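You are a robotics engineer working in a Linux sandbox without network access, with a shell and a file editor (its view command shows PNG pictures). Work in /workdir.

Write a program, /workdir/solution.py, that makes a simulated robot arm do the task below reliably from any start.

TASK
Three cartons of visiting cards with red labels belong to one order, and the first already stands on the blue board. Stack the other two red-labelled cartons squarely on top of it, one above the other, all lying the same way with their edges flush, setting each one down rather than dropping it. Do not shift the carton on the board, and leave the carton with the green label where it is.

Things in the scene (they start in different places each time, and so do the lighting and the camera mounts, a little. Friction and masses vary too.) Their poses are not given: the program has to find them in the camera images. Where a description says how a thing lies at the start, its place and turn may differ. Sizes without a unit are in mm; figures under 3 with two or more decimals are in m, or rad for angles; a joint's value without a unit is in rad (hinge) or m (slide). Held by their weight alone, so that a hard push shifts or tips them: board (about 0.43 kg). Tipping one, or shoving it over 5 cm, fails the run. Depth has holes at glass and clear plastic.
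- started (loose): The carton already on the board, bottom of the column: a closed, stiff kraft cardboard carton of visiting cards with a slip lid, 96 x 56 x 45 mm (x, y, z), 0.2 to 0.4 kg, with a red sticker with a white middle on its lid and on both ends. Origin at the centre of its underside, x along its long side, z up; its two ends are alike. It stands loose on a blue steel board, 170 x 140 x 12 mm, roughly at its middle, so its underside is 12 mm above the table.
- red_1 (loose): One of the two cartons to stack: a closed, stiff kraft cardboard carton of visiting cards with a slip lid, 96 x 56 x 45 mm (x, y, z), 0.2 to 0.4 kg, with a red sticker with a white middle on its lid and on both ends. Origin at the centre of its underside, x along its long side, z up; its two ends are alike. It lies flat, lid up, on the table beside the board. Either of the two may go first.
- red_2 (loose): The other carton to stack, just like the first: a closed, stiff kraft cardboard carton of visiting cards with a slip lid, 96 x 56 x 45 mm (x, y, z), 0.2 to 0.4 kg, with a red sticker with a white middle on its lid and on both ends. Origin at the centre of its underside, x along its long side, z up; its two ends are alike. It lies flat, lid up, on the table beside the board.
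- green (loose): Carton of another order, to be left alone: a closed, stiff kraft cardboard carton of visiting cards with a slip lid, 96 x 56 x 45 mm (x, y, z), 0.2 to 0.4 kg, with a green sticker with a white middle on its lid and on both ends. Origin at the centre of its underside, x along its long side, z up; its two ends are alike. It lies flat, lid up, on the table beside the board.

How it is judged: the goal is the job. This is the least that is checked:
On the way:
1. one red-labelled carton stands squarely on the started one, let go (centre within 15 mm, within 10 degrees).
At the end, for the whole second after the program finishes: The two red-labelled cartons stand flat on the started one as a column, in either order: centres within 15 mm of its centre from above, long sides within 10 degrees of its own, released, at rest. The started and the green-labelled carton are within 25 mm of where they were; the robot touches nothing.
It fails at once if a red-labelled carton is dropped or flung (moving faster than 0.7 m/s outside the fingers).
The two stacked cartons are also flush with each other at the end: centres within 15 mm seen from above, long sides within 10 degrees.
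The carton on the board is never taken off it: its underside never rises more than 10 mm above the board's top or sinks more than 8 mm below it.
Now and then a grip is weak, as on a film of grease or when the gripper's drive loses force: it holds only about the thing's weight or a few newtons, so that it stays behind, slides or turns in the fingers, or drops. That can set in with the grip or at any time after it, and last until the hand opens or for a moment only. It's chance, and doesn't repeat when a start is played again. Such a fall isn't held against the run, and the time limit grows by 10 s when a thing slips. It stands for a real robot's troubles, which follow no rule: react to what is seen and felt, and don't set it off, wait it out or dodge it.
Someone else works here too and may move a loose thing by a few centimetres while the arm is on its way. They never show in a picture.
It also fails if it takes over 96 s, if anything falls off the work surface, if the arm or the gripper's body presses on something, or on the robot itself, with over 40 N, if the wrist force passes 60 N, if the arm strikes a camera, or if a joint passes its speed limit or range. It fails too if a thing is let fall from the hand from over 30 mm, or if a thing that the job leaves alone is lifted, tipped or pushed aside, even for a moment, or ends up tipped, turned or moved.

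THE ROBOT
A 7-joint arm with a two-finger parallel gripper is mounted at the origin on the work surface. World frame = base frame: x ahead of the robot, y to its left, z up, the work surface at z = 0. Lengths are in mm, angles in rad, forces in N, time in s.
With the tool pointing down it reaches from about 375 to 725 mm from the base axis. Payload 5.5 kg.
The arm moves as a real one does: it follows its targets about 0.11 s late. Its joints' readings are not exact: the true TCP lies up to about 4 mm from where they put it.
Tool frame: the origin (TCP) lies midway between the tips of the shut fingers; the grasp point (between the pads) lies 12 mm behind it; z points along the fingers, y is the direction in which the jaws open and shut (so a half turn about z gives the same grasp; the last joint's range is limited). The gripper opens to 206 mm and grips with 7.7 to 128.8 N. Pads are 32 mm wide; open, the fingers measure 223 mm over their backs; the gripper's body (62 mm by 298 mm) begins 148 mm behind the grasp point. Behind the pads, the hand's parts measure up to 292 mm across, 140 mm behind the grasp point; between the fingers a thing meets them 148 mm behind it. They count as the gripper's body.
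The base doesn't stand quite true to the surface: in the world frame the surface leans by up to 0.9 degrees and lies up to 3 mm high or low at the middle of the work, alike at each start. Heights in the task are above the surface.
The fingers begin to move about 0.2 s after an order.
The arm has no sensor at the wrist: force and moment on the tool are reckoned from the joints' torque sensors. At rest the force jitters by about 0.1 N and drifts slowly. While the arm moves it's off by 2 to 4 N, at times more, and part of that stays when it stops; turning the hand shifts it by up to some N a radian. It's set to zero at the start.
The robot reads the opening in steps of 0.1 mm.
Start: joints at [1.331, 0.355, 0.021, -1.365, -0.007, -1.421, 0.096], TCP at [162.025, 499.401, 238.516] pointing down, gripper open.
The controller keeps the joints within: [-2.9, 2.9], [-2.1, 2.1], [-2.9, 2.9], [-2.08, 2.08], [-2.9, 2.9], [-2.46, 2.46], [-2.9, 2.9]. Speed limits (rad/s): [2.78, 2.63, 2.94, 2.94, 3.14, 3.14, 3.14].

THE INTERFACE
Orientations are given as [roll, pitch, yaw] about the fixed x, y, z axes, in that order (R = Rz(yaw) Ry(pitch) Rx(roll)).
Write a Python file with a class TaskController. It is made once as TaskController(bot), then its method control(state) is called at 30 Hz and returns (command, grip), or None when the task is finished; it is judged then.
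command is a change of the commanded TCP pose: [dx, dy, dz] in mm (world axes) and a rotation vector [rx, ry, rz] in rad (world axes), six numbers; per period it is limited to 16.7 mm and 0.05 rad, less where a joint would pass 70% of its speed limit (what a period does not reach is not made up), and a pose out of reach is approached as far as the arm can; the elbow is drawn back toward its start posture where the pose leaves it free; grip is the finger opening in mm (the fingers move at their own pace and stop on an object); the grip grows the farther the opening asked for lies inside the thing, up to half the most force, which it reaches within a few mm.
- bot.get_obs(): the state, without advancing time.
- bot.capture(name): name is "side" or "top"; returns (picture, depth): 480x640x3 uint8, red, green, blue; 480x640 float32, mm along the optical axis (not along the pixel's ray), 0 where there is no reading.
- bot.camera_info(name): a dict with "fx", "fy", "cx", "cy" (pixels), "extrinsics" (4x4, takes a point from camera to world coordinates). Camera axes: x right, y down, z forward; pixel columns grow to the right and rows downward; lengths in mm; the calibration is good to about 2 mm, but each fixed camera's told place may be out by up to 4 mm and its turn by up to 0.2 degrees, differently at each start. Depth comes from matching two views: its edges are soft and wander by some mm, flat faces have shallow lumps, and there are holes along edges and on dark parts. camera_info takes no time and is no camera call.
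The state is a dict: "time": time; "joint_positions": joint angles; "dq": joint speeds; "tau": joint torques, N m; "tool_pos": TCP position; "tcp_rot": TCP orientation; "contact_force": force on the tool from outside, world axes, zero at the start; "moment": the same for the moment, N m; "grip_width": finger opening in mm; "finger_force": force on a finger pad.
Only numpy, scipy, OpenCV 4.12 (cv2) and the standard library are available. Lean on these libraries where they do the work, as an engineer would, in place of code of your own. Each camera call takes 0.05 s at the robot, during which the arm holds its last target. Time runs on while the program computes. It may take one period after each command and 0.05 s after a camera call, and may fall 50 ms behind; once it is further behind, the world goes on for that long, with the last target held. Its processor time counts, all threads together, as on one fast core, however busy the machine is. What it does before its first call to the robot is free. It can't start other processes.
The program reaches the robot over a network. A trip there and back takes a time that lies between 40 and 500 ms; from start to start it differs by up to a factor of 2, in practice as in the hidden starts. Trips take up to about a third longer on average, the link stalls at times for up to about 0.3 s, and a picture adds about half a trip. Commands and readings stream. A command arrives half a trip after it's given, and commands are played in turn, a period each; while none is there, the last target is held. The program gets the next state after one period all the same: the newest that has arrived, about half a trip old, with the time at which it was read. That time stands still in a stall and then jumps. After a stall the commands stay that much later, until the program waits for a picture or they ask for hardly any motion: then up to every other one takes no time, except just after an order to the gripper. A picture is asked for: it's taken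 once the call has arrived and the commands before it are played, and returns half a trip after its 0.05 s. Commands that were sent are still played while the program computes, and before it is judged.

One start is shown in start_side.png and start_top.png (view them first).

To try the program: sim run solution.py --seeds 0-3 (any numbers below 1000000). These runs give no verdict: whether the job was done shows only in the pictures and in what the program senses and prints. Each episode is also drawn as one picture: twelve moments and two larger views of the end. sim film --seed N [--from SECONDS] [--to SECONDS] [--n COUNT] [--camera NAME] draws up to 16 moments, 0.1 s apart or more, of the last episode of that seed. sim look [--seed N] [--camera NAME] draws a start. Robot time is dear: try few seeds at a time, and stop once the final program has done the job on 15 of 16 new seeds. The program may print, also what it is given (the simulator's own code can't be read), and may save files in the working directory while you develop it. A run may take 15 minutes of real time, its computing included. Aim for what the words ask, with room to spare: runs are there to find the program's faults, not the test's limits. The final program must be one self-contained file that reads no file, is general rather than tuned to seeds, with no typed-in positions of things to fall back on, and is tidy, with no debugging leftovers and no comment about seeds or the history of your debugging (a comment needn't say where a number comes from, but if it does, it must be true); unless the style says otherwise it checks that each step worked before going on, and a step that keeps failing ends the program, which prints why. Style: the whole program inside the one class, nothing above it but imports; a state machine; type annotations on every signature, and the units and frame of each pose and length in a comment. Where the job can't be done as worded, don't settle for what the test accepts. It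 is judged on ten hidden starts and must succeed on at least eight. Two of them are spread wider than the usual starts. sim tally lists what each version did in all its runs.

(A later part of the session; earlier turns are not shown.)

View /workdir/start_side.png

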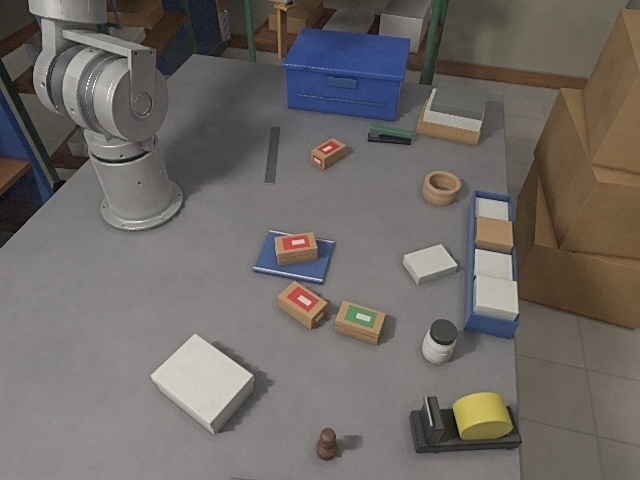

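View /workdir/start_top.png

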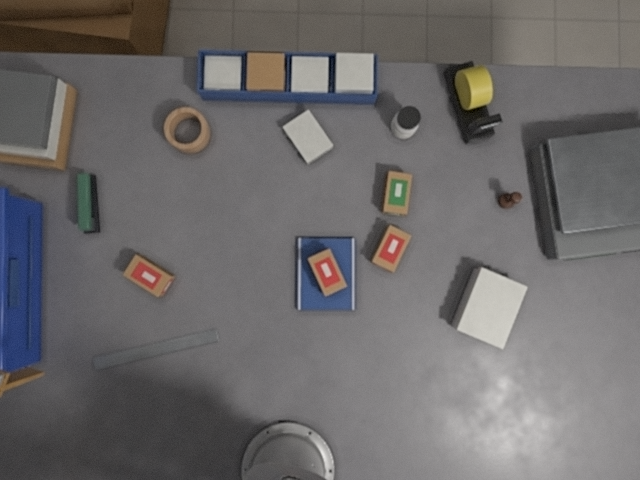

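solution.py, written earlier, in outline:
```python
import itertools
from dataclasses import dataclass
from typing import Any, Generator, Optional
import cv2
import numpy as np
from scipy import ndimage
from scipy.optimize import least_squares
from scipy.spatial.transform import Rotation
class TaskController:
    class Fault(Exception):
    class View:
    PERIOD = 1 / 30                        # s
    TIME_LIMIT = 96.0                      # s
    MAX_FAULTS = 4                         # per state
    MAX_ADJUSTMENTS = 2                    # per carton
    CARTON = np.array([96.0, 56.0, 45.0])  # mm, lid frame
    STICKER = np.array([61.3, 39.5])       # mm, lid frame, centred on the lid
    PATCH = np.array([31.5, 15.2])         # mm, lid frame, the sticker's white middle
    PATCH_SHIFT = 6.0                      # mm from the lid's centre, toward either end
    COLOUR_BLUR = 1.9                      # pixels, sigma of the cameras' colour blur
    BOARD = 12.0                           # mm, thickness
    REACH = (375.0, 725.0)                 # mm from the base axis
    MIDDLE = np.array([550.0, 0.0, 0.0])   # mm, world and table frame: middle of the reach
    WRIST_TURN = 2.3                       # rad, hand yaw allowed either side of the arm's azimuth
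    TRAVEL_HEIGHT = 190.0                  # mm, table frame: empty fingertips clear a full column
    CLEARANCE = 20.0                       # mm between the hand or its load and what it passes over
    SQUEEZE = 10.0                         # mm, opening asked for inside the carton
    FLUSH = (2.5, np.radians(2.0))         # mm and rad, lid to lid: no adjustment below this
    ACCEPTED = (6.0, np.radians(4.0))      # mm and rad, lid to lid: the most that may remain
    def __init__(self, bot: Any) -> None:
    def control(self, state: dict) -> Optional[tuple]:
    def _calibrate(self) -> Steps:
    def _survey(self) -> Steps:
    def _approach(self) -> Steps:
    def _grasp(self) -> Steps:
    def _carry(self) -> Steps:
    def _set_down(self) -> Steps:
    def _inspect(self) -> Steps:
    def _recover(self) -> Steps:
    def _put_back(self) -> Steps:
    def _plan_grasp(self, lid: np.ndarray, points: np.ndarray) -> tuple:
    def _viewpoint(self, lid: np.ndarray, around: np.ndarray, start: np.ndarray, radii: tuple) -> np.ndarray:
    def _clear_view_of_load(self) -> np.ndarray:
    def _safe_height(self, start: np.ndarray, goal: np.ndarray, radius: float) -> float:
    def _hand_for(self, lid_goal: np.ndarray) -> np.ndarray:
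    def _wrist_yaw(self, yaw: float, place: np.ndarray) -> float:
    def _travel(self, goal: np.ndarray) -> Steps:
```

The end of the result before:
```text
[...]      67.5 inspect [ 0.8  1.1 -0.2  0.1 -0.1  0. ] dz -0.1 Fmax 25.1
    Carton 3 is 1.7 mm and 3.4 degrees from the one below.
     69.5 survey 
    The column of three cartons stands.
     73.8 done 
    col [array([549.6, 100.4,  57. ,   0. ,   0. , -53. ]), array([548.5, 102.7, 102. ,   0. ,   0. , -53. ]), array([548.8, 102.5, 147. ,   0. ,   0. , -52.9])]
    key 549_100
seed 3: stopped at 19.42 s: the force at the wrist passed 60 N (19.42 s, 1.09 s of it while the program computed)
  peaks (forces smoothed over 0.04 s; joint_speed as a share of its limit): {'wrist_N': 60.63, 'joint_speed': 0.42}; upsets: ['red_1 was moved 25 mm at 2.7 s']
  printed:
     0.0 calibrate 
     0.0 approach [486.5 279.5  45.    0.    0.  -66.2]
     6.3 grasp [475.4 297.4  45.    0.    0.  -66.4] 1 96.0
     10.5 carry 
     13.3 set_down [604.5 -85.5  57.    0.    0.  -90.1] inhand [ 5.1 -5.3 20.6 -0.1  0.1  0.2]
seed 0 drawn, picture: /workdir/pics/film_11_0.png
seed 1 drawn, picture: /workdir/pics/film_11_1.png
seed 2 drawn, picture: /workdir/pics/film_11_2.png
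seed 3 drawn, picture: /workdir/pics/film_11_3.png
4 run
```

```bash
cd /workdir; cat > dev/vr.py <<'E'
import sys,pickle,numpy as np,cv2
sys.path.insert(0,'.');from solution import TaskController as T
np.set_printoptions(suppress=True,linewidth=200,precision=1)
def f(l): return None if l is None else np.r_[l[:3],np.degrees(l[3:])]
def load(k):
    log,views,cams,lean=pickle.load(open(f'dev/r_{k}.pkl','rb'))
    for name,shot,obs,state,info,ih,lid,pick,axis,grip,col in views:
        if not col: continue
        class B:
            def camera_info(s,n): return info
        c=T(B());c.cameras=cams;c.lean=lean;c.obs=obs;c.in_hand=ih;c.lid=lid;c.pick=pick;c.axis=axis;c.grip=grip;c.column=col
        yield c,name,shot,state,c._view(name,shot)
if __name__=='__main__':
  I=[]
  for k in sys.argv[1:]:
    for c,name,shot,state,v in load(k):
        if name!='side' or state=='survey':continue
        l=c._held_lid(v) if c.in_hand is not None else c._resting_lid(v,c.lid)
        print(k,round(c.obs['time'],1),state,f(l))
        w=c._window(v,c.lid if l is None else l,75);im=shot[0][w][...,::-1].copy();t=cv2.applyColorMap(np.clip(v.tint[w]*2.5,0,255).astype('u1'),20);t[v.hidden[w]]//=2
        I.append(cv2.putText(np.hstack([cv2.resize(x,(240,240),interpolation=cv2.INTER_CUBIC) for x in(im,t)]),f"{c.obs['time']:.1f} {state}",(5,20),0,.6,(0,255,255),2))
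  while len(I)%4:I.append(I[0]*0)
  cv2.imwrite('dev/e.png',np.vstack([np.hstack(I[i:i+4]) for i in range(0,len(I),4)]))
E
python3 dev/vr.py 549_100 630_28; python3 -c "
import pickle,numpy as np
np.set_printoptions(suppress=True,linewidth=200)
log=pickle.load(open('dev/r_549_100.pkl','rb'))[0]
for i,(s,p,g,n) in enumerate(log):
    t=s['time']
    if (19.8<t<21.9 or 11<t<12.8 or 52.7<t<54.5): print(n,round(t,2),round(p[2],1),(s['tool_pos']-p[:3]).round(1),s['contact_force'].round(1),g,s['grip_width'],round(s['finger_force'],1))
"
```

View /workdir/dev/e.png

```bash
cd /workdir; sim film --seed 3 --from 10 --to 19.4 --n 12 --camera side
```

```text
549_100 7.3 approach [ 610.8 -135.8   45.     0.     0.    48.8]
549_100 9.0 grasp [ 610.8 -136.    45.     0.     0.    50.5]
549_100 15.7 carry [487.2 -34.6 123.1   0.    0.  126. ]
549_100 23.0 inspect [548.6 102.4 102.    0.    0.  -54.3]
549_100 33.0 approach [ 458.6 -165.1   45.     0.     0.   -70. ]
549_100 34.8 grasp [ 458.5 -165.    45.     0.     0.   -69.8]
549_100 41.1 carry [478.7 -25.3 168.3   0.   -0.  -52.3]
549_100 49.2 inspect [550.1 107.4 147.    0.    0.  -48.5]
549_100 50.9 grasp [549.2 107.7 147.    0.    0.  -52.4]
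549_100 54.1 grasp [554.2 113.6 147.    0.    0.  -49.7]
549_100 59.4 inspect [549.  101.3 147.    0.    0.  -50. ]
549_100 61.1 grasp [548.4 101.8 147.    0.    0.  -53.8]
549_100 64.4 grasp [552.5 107.5 147.    0.    0.  -51.4]
549_100 69.5 inspect [549.2 101.2 147.    0.    0.  -49.6]
630_28 4.9 approach [467.4 300.   45.    0.    0.   81.9]
630_28 6.8 grasp [467.4 300.   45.    0.    0.   81. ]
630_28 13.1 carry [556.6 163.9 122.5  -0.    0.  141.1]
630_28 20.4 inspect [630.8  26.8 102.    0.    0.  -39.4]
630_28 31.5 approach [ 503.  -190.7   45.     0.     0.   -49.3]
630_28 33.4 grasp [ 503.1 -190.6   45.     0.     0.   -49.1]
630_28 39.3 carry [499.9 -49.6 168.9  -0.    0.  140.5]
630_28 46.6 inspect [631.3  31.4 147.    0.    0.  -39.2]
630_28 48.5 grasp [631.5  31.9 147.    0.    0.  -39.2]
630_28 51.9 grasp [630.3  32.6 147.    0.    0.  -39. ]
630_28 57.1 inspect [630.7  25.8 147.    0.    0.  -39.9]
grasp 11.02 22.0 [ 0.2  0.5 15.8] [ 0.  -2.2  0.8] 96.0 95.979 0.0
grasp 11.06 20.4 [ 0.7  0.4 16.8] [ 0.2 -2.   0.8] 96.0 95.979 0.0
grasp 11.09 18.9 [ 0.9  0.3 17.4] [ 0.4 -2.   1.4] 96.0 95.979 0.0
grasp 11.12 17.7 [ 1.   0.3 17.7] [ 0.2 -1.7  1.5] 96.0 95.979 0.0
grasp 11.15 16.8 [ 1.   0.4 17.1] [ 0.3 -1.3  1.1] 96.0 95.979 0.0
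grasp 11.17 16.2 [ 0.9  0.4 16.8] [ 0.4 -1.3  1.2] 96.0 95.979 0.0
grasp 11.2 16.0 [ 0.7  0.5 15. ] [ 0.2 -1.4  1.4] 96.0 95.979 0.0
grasp 11.26 16.0 [ 0.1  0.6 11.3] [ 0.2 -1.3  1.4] 96.0 95.979 0.0
grasp 11.28 16.0 [-0.   0.6 10.2] [ 0.1 -0.8  2. ] 96.0 95.979 0.0
grasp 11.31 16.0 [-0.3  0.7  8.1] [-0.1 -1.5  1.5] 96.0 95.979 0.0
grasp 11.35 16.0 [-0.6  0.8  5.7] [-0.1 -1.6  1. ] 96.0 95.979 0.0
grasp 11.39 16.0 [-0.8  0.9  3.6] [-0.6 -1.6  1. ] 96.0 95.979 0.0
grasp 11.43 16.0 [-0.9  0.9  2.3] [-0.7 -1.5  1. ] 96.0 95.979 0.0
grasp 11.45 16.0 [-0.9  0.9  1.5] [-0.9 -1.8  0.8] 96.0 95.979 0.0
grasp 11.48 16.0 [-1.   0.9  0.8] [-0.6 -1.9  0.9] 96.0 95.979 0.0
grasp 11.51 16.0 [-0.9  0.9  0.5] [-0.5 -1.9  0.8] 96.0 95.979 0.0
grasp 11.56 16.0 [-0.8  0.8  0.4] [-0.4 -1.9  1.5] 96.0 95.979 0.0
grasp 11.59 16.0 [-0.7  0.7  0.4] [-0.7 -1.7  0.9] 96.0 95.979 0.0
grasp 11.62 16.0 [-0.7  0.7  0.4] [-0.6 -1.6  1.2] 46.0 95.979 0.0
grasp 11.65 16.0 [-0.7  0.6  0.4] [-0.7 -1.8  1.2] 46.0 95.979 0.0
grasp 11.68 16.0 [-0.7  0.6  0.4] [-0.7 -1.8  1. ] 46.0 95.979 0.0
grasp 11.71 16.0 [-0.7  0.6  0.4] [-0.6 -1.8  1.1] 46.0 95.979 0.0
grasp 11.72 16.0 [-0.7  0.6  0.4] [-0.5 -1.8  1.1] 46.0 95.979 0.0
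grasp 11.75 16.0 [-0.7  0.5  0.4] [-0.5 -1.7  1.1] 46.0 95.979 0.0
grasp 11.81 16.0 [-0.7  0.5  0.4] [-0.4 -1.8  1.1] 46.0 95.979 0.0
grasp 11.82 16.0 [-0.7  0.5  0.4] [-0.4 -1.5  1.2] 46.0 95.979 0.0
grasp 11.86 16.0 [-0.7  0.4  0.4] [-0.5 -1.6  1. ] 46.0 95.979 0.0
grasp 11.93 16.0 [-0.7  0.2  0.4] [-0.5 -1.7  1.2] 46.0 95.979 0.0
grasp 11.95 16.0 [-0.7  0.1  0.4] [-0.4 -1.7  1.2] 46.0 95.979 0.0
grasp 11.98 16.0 [-0.6  0.2  0.4] [-0.4 -1.6  1.3] 46.0 95.979 0.0
grasp 12.03 16.0 [-0.6  0.3  0.3] [-0.2 -1.8  1.1] 46.0 91.806 0.0
grasp 12.05 16.0 [-0.6  0.3  0.3] [-0.2 -1.8  0.9] 46.0 87.312 0.0
grasp 12.08 16.0 [-0.5  0.4  0.3] [-0.2 -1.9  0.9] 46.0 80.143 0.0
grasp 12.1 16.0 [-0.5  0.4  0.3] [-0.2 -1.8  0.8] 46.0 76.291 0.0
grasp 12.13 16.0 [-0.5  0.5  0.3] [-0.3 -1.8  0.7] 46.0 68.26599999999999 0.0
grasp 12.16 16.0 [-0.5  0.5  0.3] [-4.3  3.1  0.5] 46.0 62.059999999999995 0.6
grasp 12.19 16.0 [-0.4  0.5  0.3] [-0.9 -2.1  1.5] 46.0 55.747 64.4
grasp 12.26 16.0 [-0.3  0.5  0.3] [-1.5 -1.7  3.2] 46.0 55.64 64.2
grasp 12.28 16.0 [-0.3  0.4  0.3] [-1.6 -1.7  3.4] 46.0 55.64 64.2
carry 12.32 16.4 [-0.3  0.4 -0.1] [-1.8 -1.5  4. ] 46.0 55.64 64.2
carry 12.36 17.5 [-0.3  0.5 -1.2] [-2.1 -1.6  4.9] 46.0 55.64 64.2
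carry 12.39 19.3 [-0.3  0.4 -3. ] [-2.6 -1.9  5.9] 46.0 55.64 64.2
carry 12.43 21.7 [-0.3  0.4 -5.4] [-2.7 -0.4  6.5] 46.0 55.64 64.2
carry 12.46 24.6 [-0.3  0.4 -8.2] [-1.2 -1.9 -0.5] 46.0 55.64 64.2
carry 12.49 27.9 [ -0.2   0.5 -11.6] [-0.3 -2.  -2.8] 46.0 55.64 64.2
carry 12.5 31.7 [ -0.2   0.5 -15.3] [-0.2 -2.  -3. ] 46.0 55.64 64.2
carry 12.53 35.8 [ -0.1   0.5 -19.3] [-0.3 -1.9 -3. ] 46.0 55.64 64.2
carry 12.55 40.2 [ -0.1   0.5 -23.6] [-0.4 -2.  -3.2] 46.0 55.64 64.2
carry 12.58 44.7 [  0.1   0.6 -27.9] [-0.5 -2.  -3.7] 46.0 55.64 64.2
carry 12.66 49.4 [  0.7   0.6 -30.9] [ 1.5 -2.5 -4.3] 46.0 55.64 64.2
carry 12.67 54.2 [  0.7   0.6 -35.4] [ 1.4 -2.6 -4.4] 46.0 55.64 64.2
carry 12.7 58.9 [ -0.3   0.7 -38.7] [ 0.3 -2.7 -4.9] 46.0 55.64 64.2
carry 12.75 63.6 [ -2.3   1.  -40. ] [-0.4 -1.4 -6.1] 46.0 55.64 64.2
carry 12.79 68.2 [ -3.3   1.1 -40.4] [-1.4 -1.2 -6.4] 46.0 55.64 64.2
set_down 19.83 77.5 [-0.1  0.8  2.9] [-0.1  1.3 -2.9] 46.0 55.64 64.2
set_down 19.87 77.3 [-0.   0.8  2.9] [-0.3  1.3 -3. ] 46.0 55.64 64.2
set_down 19.9 77.1 [-0.   0.8  2.9] [-0.1  1.4 -3. ] 46.0 55.64 64.2
set_down 19.93 76.8 [0.  0.8 2.9] [ 0.   1.3 -3. ] 46.0 55.64 64.2
set_down 19.97 76.6 [0.1 0.8 2.9] [ 0.1  1.6 -3.3] 46.0 55.64 64.2
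set_down 20.0 76.4 [0.1 0.8 3. ] [ 0.1  1.5 -3.2] 46.0 55.64 64.2
set_down 20.03 76.1 [0.2 0.8 3. ] [-0.1  1.4 -3.1] 46.0 55.64 64.2
set_down 20.07 75.9 [0.2 0.9 3. ] [-0.1  1.3 -3.2] 46.0 55.64 64.2
set_down 20.11 75.7 [0.3 0.9 3. ] [-0.3  1.3 -3.4] 46.0 55.64 64.2
set_down 20.13 75.4 [0.3 0.9 3.1] [-0.3  1.3 -3.3] 46.0 55.64 64.2
set_down 20.15 75.2 [0.4 0.9 3.2] [-0.3  1.2 -3.4] 46.0 55.64 64.2
set_down 20.18 75.0 [0.4 0.9 3.2] [-0.5  1.3 -3.3] 46.0 55.64 64.2
set_down 20.23 74.7 [0.5 0.9 3.2] [-0.3  1.4 -3.5] 46.0 55.64 64.2
set_down 20.24 74.5 [0.5 0.9 3.3] [-0.4  1.3 -3.6] 46.0 55.64 64.2
set_down 20.27 74.3 [0.6 0.9 3.4] [-0.4  1.3 -3.5] 46.0 55.64 64.2
set_down 20.33 74.0 [0.7 1.  3.2] [-0.4  1.1 -3.4] 46.0 55.64 64.2
set_down 20.37 73.8 [0.7 1.  3.3] [-0.6  1.1 -3.7] 46.0 55.64 64.2
set_down 20.4 73.6 [0.8 1.  3.3] [-0.4  1.2 -3.5] 46.0 55.64 64.2
set_down 20.43 73.3 [0.8 1.  3.3] [-0.4  1.1 -3.5] 46.0 55.64 64.2
set_down 20.47 73.1 [0.9 1.  3.4] [-0.3  1.1 -3.6] 46.0 55.64 64.2
set_down 20.48 72.9 [0.9 1.1 3.5] [-0.3  1.1 -3.5] 46.0 55.64 64.2
set_down 20.52 72.6 [1.  1.1 3.5] [-0.4  0.9 -3.6] 46.0 55.64 64.2
set_down 20.54 72.4 [1.1 1.1 3.6] [-0.2  0.8 -3.7] 46.0 55.64 64.2
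set_down 20.57 72.2 [1.1 1.1 3.6] [-0.3  0.9 -3.8] 46.0 55.64 64.2
set_down 20.62 71.9 [1.2 1.1 3.6] [-0.1  1.1 -3.6] 46.0 55.64 64.2
set_down 20.67 71.7 [1.  1.1 3.4] [ 0.   1.1 -3.4] 46.0 55.64 64.2
set_down 20.69 71.5 [0.9 1.  3.4] [ 0.1  1.  -3.7] 46.0 55.64 64.2
set_down 20.73 71.2 [0.6 1.  3.3] [ 0.   0.9 -3.7] 46.0 55.64 64.2
set_down 20.75 71.0 [0.5 0.9 3.2] [-0.2  1.  -3.6] 46.0 55.64 64.2
set_down 20.77 70.8 [0.3 0.9 3.3] [ 0.   1.  -3.6] 46.0 55.64 64.2
set_down 20.8 70.5 [0.1 0.8 3.2] [ 0.   0.9 -3.6] 46.0 55.64 64.2
set_down 20.88 70.3 [-0.1  0.7  2.8] [ 0.   0.8 -3.8] 46.0 55.64 64.2
set_down 20.91 70.1 [-0.2  0.7  2.7] [-0.   0.9 -3.5] 46.0 55.64 64.2
set_down 20.93 69.8 [-0.2  0.7  2.8] [-0.1  1.1 -3.5] 46.0 55.64 64.2
set_down 20.96 69.6 [-0.2  0.7  2.8] [ 0.   1.  -3.5] 46.0 55.64 64.2
set_down 21.0 69.4 [-0.2  0.7  2.8] [ 0.1  1.2 -3.4] 46.0 55.64 64.2
set_down 21.04 71.9 [-0.1  0.7 -0. ] [-0.5  0.7  4.4] 46.0 55.64 64.2
set_down 21.07 71.9 [-0.1  0.6 -0.1] [-3.5  2.9 18.4] 80.0 55.64 64.2
set_down 21.11 71.9 [-0.1  0.6 -0.1] [-3.1  2.8 22.1] 80.0 55.64 64.2
set_down 21.13 71.9 [-0.1  0.6 -0.1] [-4.7  2.5 22.7] 80.0 55.64 64.2
set_down 21.17 71.9 [-0.1  0.6 -0.1] [-5.3  2.4 23.4] 80.0 55.64 64.2
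set_down 21.19 71.9 [-0.1  0.6 -0.1] [-6.2  2.5 27.1] 80.0 55.64 64.2
set_down 21.23 71.9 [-0.1  0.6 -0.2] [-7.5  3.1 34.1] 80.0 55.64 64.2
set_down 21.27 71.9 [-0.1  0.6 -0.2] [-8.9  3.6 41.7] 80.0 55.64 64.2
set_down 21.3 71.9 [-0.1  0.6 -0.2] [-10.    3.9  46.2] 80.0 55.64 64.2
set_down 21.32 71.9 [-0.1  0.6 -0.2] [-10.8   4.1  49.5] 80.0 55.64 64.2
set_down 21.36 71.9 [-0.1  0.6 -0.2] [-9.3  4.3 48.8] 80.0 55.64 64.2
set_down 21.39 71.9 [-0.1  0.6 -0.2] [-6.1  4.3 43.1] 80.0 55.64 64.2
set_down 21.43 71.9 [-0.1  0.6 -0.2] [-3.   4.3 37.7] 80.0 55.64 64.2
set_down 21.47 71.9 [-0.1  0.6 -0.2] [-0.9  4.2 34.1] 80.0 55.64 64.2
set_down 21.5 71.9 [-0.2  0.6 -0.2] [ 1.4  4.3 30.5] 80.0 55.64 64.2
set_down 21.52 71.9 [-0.2  0.6 -0.1] [ 3.   4.3 27.8] 80.0 55.64 64.2
set_down 21.53 71.9 [-0.2  0.6 -0.1] [ 3.6  4.4 26.8] 80.0 55.64 64.2
set_down 21.57 71.9 [-0.6  0.5 -0.3] [-3.8  0.2 -3. ] 80.0 57.458999999999996 0.0
set_down 21.62 71.9 [-0.7  0.5 -0.5] [ 0.2  0.9 -0.2] 80.0 67.731 0.0
set_down 21.67 71.9 [-0.8  0.5 -0.6] [ 0.   1.  -0.2] 80.0 74.79299999999999 0.0
set_down 21.69 71.9 [-0.9  0.5 -0.7] [0.5 1.4 0.1] 80.0 76.933 0.0
set_down 21.71 71.9 [-0.9  0.5 -0.7] [ 0.3  1.1 -0.3] 80.0 77.89599999999999 0.0
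set_down 21.74 71.9 [-1.   0.4 -0.8] [ 0.3  1.3 -0.2] 80.0 78.966 0.0
set_down 21.79 71.9 [-1.1  0.4 -0.9] [ 0.4  1.2 -0.1] 80.0 79.608 0.0
set_down 21.83 71.9 [-1.2  0.3 -1. ] [ 0.6  1.1 -0.2] 80.0 79.822 0.0
set_down 21.86 71.9 [-1.2  0.3 -1. ] [ 0.6  1.  -0.1] 80.0 79.929 0.0
inspect 21.88 72.3 [-1.3  0.3 -1.4] [ 0.6  1.  -0.1] 80.0 79.929 0.0
grasp 52.74 133.0 [-1.   0.6  5.8] [-1.3 -0.2  0.8] 96.0 95.979 0.0
grasp 52.77 131.3 [-1.   0.6  7.5] [-1.4 -0.2  0.8] 96.0 95.979 0.0
grasp 52.81 129.4 [-1.   0.7  9.3] [-1.5 -0.4  0.7] 96.0 95.979 0.0
grasp 52.83 127.6 [-0.8  0.7 11.2] [-1.8 -0.4  0.6] 96.0 95.979 0.0
grasp 52.87 125.7 [-0.5  0.9 12.9] [-1.7 -0.4  1.3] 96.0 95.979 0.0
grasp 52.91 124.0 [-0.   1.  14.3] [-1.6 -0.6  1.6] 96.0 95.979 0.0
grasp 52.93 122.4 [ 0.3  1.1 15.4] [-2.  -0.7  1.3] 96.0 95.979 0.0
grasp 52.97 120.9 [ 0.5  1.2 15.8] [-2.3 -0.7  1.8] 96.0 95.979 0.0
grasp 53.02 119.7 [ 0.5  1.1 14.8] [-1.5 -0.6  1.5] 96.0 95.979 0.0
grasp 53.04 118.8 [ 0.3  1.1 14.3] [-1.6 -0.6  1. ] 96.0 95.979 0.0
grasp 53.08 118.2 [-0.   1.  12.9] [-1.7 -0.6  0.9] 96.0 95.979 0.0
grasp 53.1 118.0 [-0.3  0.9 11.5] [-2.  -0.2  0.7] 96.0 95.979 0.0
grasp 53.13 118.0 [-0.7  0.8  9.4] [-1.9  0.   1.1] 96.0 95.979 0.0
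grasp 53.17 118.0 [-1.1  0.7  7.2] [-1.9 -0.3  0.1] 96.0 95.979 0.0
grasp 53.2 118.0 [-1.4  0.6  5.3] [-1.8 -0.6 -0.2] 96.0 95.979 0.0
grasp 53.24 118.0 [-1.6  0.6  3.1] [-1.8 -0.5 -0.2] 96.0 95.979 0.0
grasp 53.27 118.0 [-1.7  0.5  2. ] [-1.8 -0.1 -0.5] 96.0 95.979 0.0
grasp 53.3 118.0 [-1.7  0.5  0.7] [-2.3 -0.4 -0.1] 96.0 95.979 0.0
grasp 53.34 118.0 [-1.7  0.5 -0.3] [-2.6  0.3 -0.1] 96.0 95.979 0.0
grasp 53.38 118.0 [-1.7  0.6 -0.8] [-2.4  0.1 -0.3] 96.0 95.979 0.0
grasp 53.42 118.0 [-1.5  0.6 -0.9] [-1.9  0.3 -0. ] 96.0 95.979 0.0
grasp 53.44 118.0 [-1.5  0.6 -0.9] [-2.1  0.2 -0.1] 96.0 95.979 0.0
grasp 53.48 118.0 [-1.4  0.6 -0.9] [-2.2  0.1 -0.1] 46.0 95.979 0.0
grasp 53.49 118.0 [-1.4  0.6 -0.9] [-2.3  0.1 -0.2] 46.0 95.979 0.0
grasp 53.52 118.0 [-1.4  0.6 -0.9] [-2.3  0.1 -0.1] 46.0 95.979 0.0
grasp 53.58 118.0 [-1.4  0.6 -0.8] [-2.3  0.2 -0.1] 46.0 95.979 0.0
grasp 53.61 118.0 [-1.4  0.6 -0.9] [-2.4  0.3 -0.2] 46.0 95.979 0.0
grasp 53.64 118.0 [-1.4  0.6 -0.8] [-2.3  0.2 -0.1] 46.0 95.979 0.0
grasp 53.67 118.0 [-1.4  0.6 -0.8] [-2.3  0.2 -0.1] 46.0 95.979 0.0
grasp 53.71 118.0 [-1.4  0.6 -0.8] [-2.2  0.2 -0.1] 46.0 95.979 0.0
grasp 53.74 118.0 [-1.5  0.6 -0.8] [-2.3  0.2 -0.1] 46.0 95.979 0.0
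grasp 53.77 118.0 [-1.5  0.6 -0.8] [-2.3  0.3 -0.1] 46.0 95.979 0.0
grasp 53.81 118.0 [-1.5  0.6 -0.8] [-2.2  0.3 -0. ] 46.0 95.979 0.0
grasp 53.84 118.0 [-1.5  0.6 -0.8] [-2.3  0.2 -0.2] 46.0 95.65799999999999 0.0
grasp 53.88 118.0 [-1.5  0.6 -0.8] [-2.3  0.2 -0.2] 46.0 91.806 0.0
grasp 53.88 118.0 [-1.5  0.6 -0.8] [-2.2  0.1 -0. ] 46.0 90.41499999999999 0.0
grasp 53.9 118.0 [-1.5  0.6 -0.8] [-2.2  0.1 -0.1] 46.0 87.312 0.0
grasp 53.93 118.0 [-1.5  0.6 -0.8] [-2.3  0.1 -0.1] 46.0 80.143 0.0
grasp 54.01 118.0 [-1.5  0.4 -0.8] [-5.  -2.   3.6] 46.0 62.059999999999995 1.5
grasp 54.04 118.0 [-1.4  0.4 -0.8] [ 0.6  0.2 -1.8] 46.0 56.603 62.8
grasp 54.07 118.0 [-1.5  0.4 -0.8] [-5.2 -1.6  1.6] 46.0 56.495999999999995 62.7
grasp 54.1 118.0 [-1.5  0.4 -0.8] [-2.6  0.  -1.9] 46.0 56.495999999999995 62.6
set_down 54.13 118.3 [-1.5  0.4 -1.2] [-2.2 -0.4 -1.8] 46.0 56.495999999999995 62.6
```

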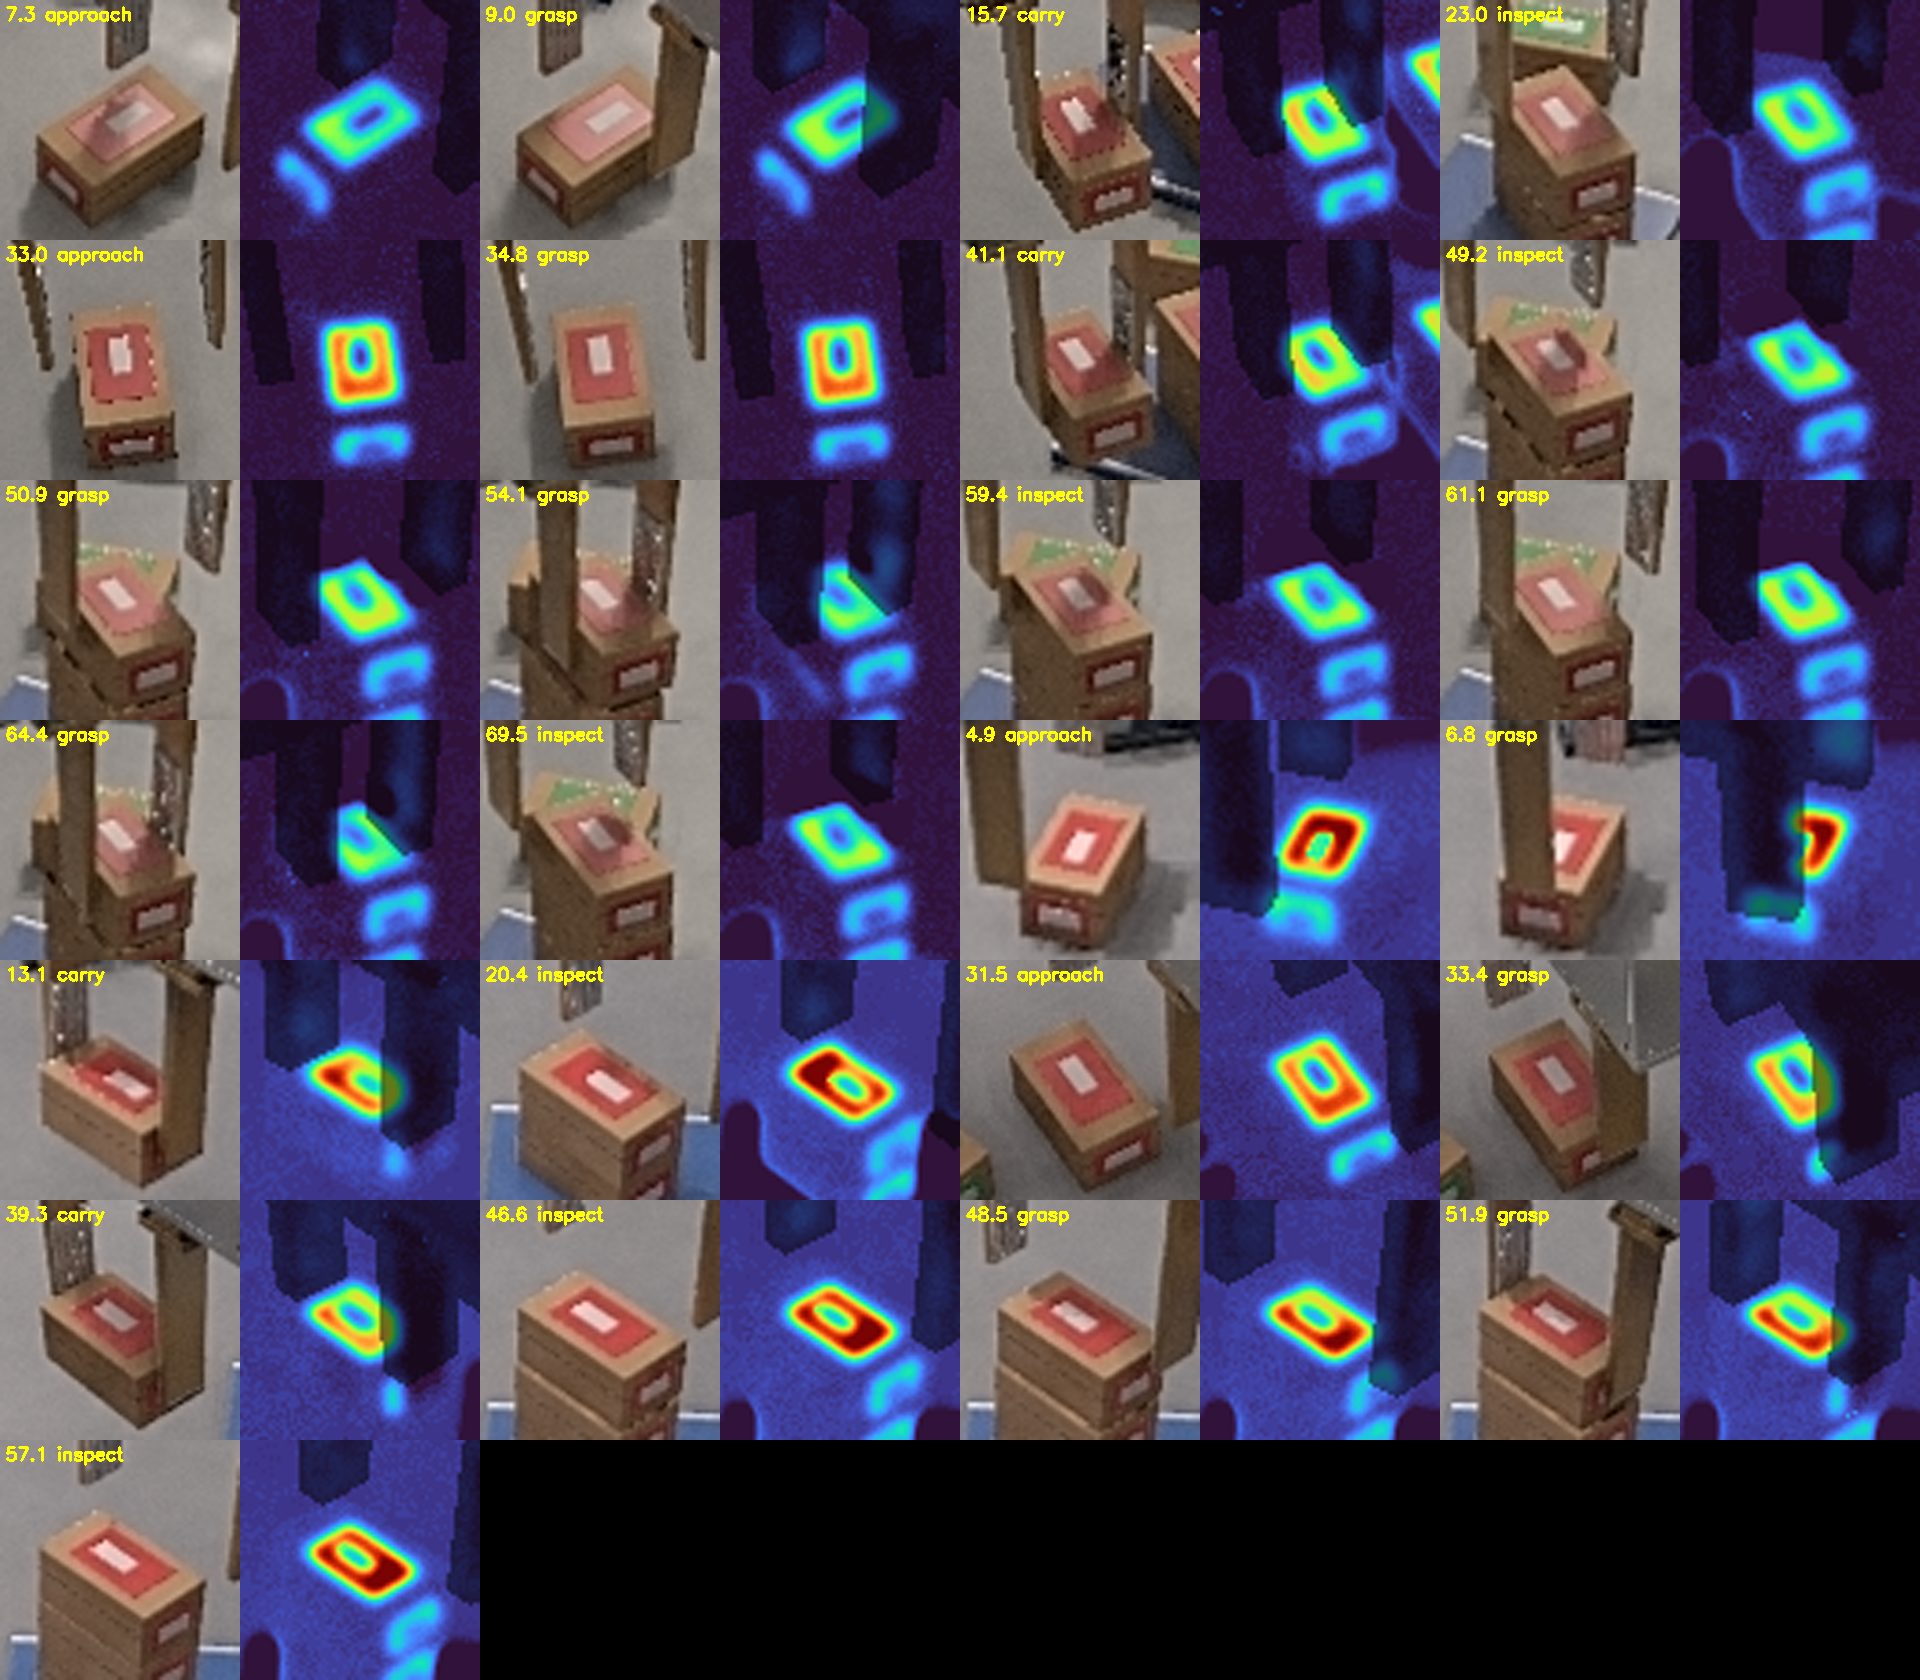

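```text
picture: /workdir/pics/part_0_3.png
```

View /workdir/pics/part_0_3.png

```bash
cd /workdir; cat > dev/body.py <<'E'
import sys;sys.path.insert(0,'dev')
from vr import *
from scipy.optimize import least_squares
for k in sys.argv[1:]:
  for c,name,shot,state,v in load(k):
    if name!='side' or state=='survey':continue
    h=c._hand();w=c._window(v,h+[0,0,220,0,0,0],200);P=c._local(h,v.points[w][::2,::2].reshape(-1,3))
    P=P[(abs(P-[0,0,215])<[50,168,40]).all(1)]
    def res(d):
        q=abs(P[:,:2]-d)-[31,149];return q.max(1)
    o=least_squares(res,[0,0],loss='cauchy',f_scale=2);Rm=c._matrix(h)[:2,:2]
    q=abs(P[:,:2]-o.x)-[31,149]
    print(k,round(c.obs['time'],1),state,f(h)[[0,1,2,5]],'local',o.x,'world',Rm@o.x,len(P),(q.argmax(1)==1).sum(),np.median(abs(o.fun)).round(1))
E
python3 dev/body.py 549_100 630_28
```

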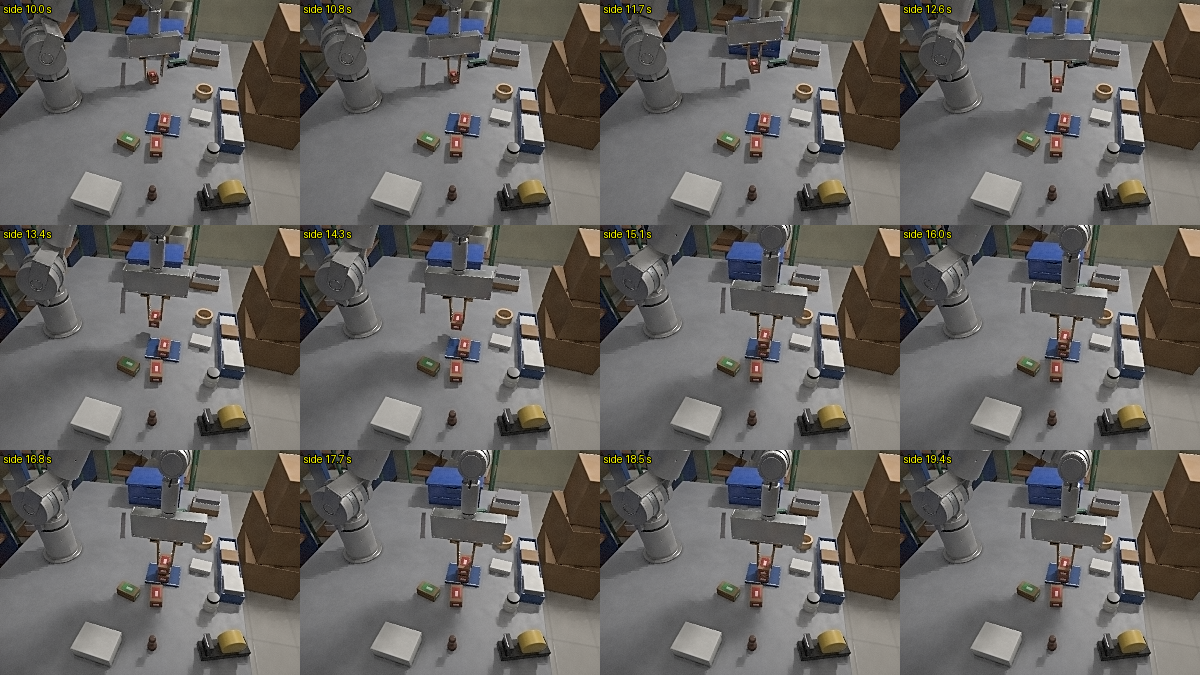

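```text
549_100 7.3 approach [ 641.2 -136.1   65.4   49.6] local [ 6.1 -1.2] world [4.9 3.8] 989 140 1.1
549_100 9.0 grasp [ 610.3 -136.    53.2   48.8] local [ 6.2 -2.4] world [5.9 3.1] 916 153 0.9
549_100 15.7 carry [474.1 -29.1  92.7 126.5] local [-1.1 -4.3] world [4.1 1.7] 1111 59 1.2
549_100 23.0 inspect [537.8 105.8 123.7 127.4] local [ 0.3 -5. ] world [3.8 3.3] 998 60 1.2
549_100 33.0 approach [ 458.  -164.6   65.2  -69.7] local [0.7 0.5] world [ 0.7 -0.5] 1188 25 1.1
549_100 34.8 grasp [ 457.6 -164.6   51.7  -70. ] local [0.7 2.4] world [2.5 0.2] 1145 16 1.1
549_100 41.1 carry [473.3 -24.1 138.9 -52.4] local [2.8 1.9] world [ 3.2 -1.1] 1215 65 1.0
549_100 49.2 inspect [517.1 119.3 167.4 -53.2] local [0.3 6.8] world [5.6 3.9] 1109 77 1.2
549_100 50.9 grasp [548.6 108.2 154.4 -48.4] local [0.5 3.7] world [3.1 2.1] 1073 103 1.2
549_100 54.1 grasp [549.4 107.3 117.6 -48.5] local [0.1 5.4] world [4.1 3.5] 953 88 1.2
549_100 59.4 inspect [517.4 112.9 168.7 -51.7] local [0.5 6.2] world [5.2 3.5] 1113 84 1.2
549_100 61.1 grasp [547.6 102.3 154.5 -49.9] local [0.1 4.2] world [3.3 2.6] 1069 89 1.1
549_100 64.4 grasp [548.3 101.2 117.6 -50. ] local [0.1 5.7] world [4.4 3.6] 996 85 1.3
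549_100 69.5 inspect [517.9 112.5 167.5 -51.5] local [0.1 5.6] world [4.5 3.4] 1101 80 1.1
630_28 4.9 approach [441.4 285.5  65.3  -8.9] local [-2.1  8.4] world [-0.7  8.6] 417 147 1.4
630_28 6.8 grasp [466.8 299.8  51.6  -8.1] local [-0.6  9.1] world [0.6 9.1] 380 154 1.6
630_28 13.1 carry [555.2 158.6  93.1  50.5] local [5.1 2.7] world [1.2 5.6] 794 132 1.5
630_28 20.4 inspect [659.1  23.4 122.2  50. ] local [5.1 2.2] world [1.6 5.3] 1025 140 1.1
630_28 31.5 approach [ 529.8 -175.4   68.5   41. ] local [4.7 0.8] world [3.  3.7] 769 219 0.8
630_28 33.4 grasp [ 502.8 -189.    52.1   40.6] local [3.9 1. ] world [2.3 3.3] 725 215 0.9
630_28 39.3 carry [500.5 -46.4 138.1  50.6] local [2.  0.7] world [0.7 2. ] 966 190 1.0
630_28 46.6 inspect [646.8  56.8 167.   50.6] local [5.1 1.9] world [1.8 5.1] 1119 155 1.0
630_28 48.5 grasp [630.4  31.7 155.   50.8] local [5.2 0.9] world [2.6 4.6] 1115 160 1.2
630_28 51.9 grasp [630.9  31.7 117.8  50.7] local [5.4 2.8] world [1.2 6. ] 1024 153 1.2
630_28 57.1 inspect [657.2  40.6 166.8  50.1] local [4.4 2.5] world [0.9 5. ] 1162 165 1.2
```

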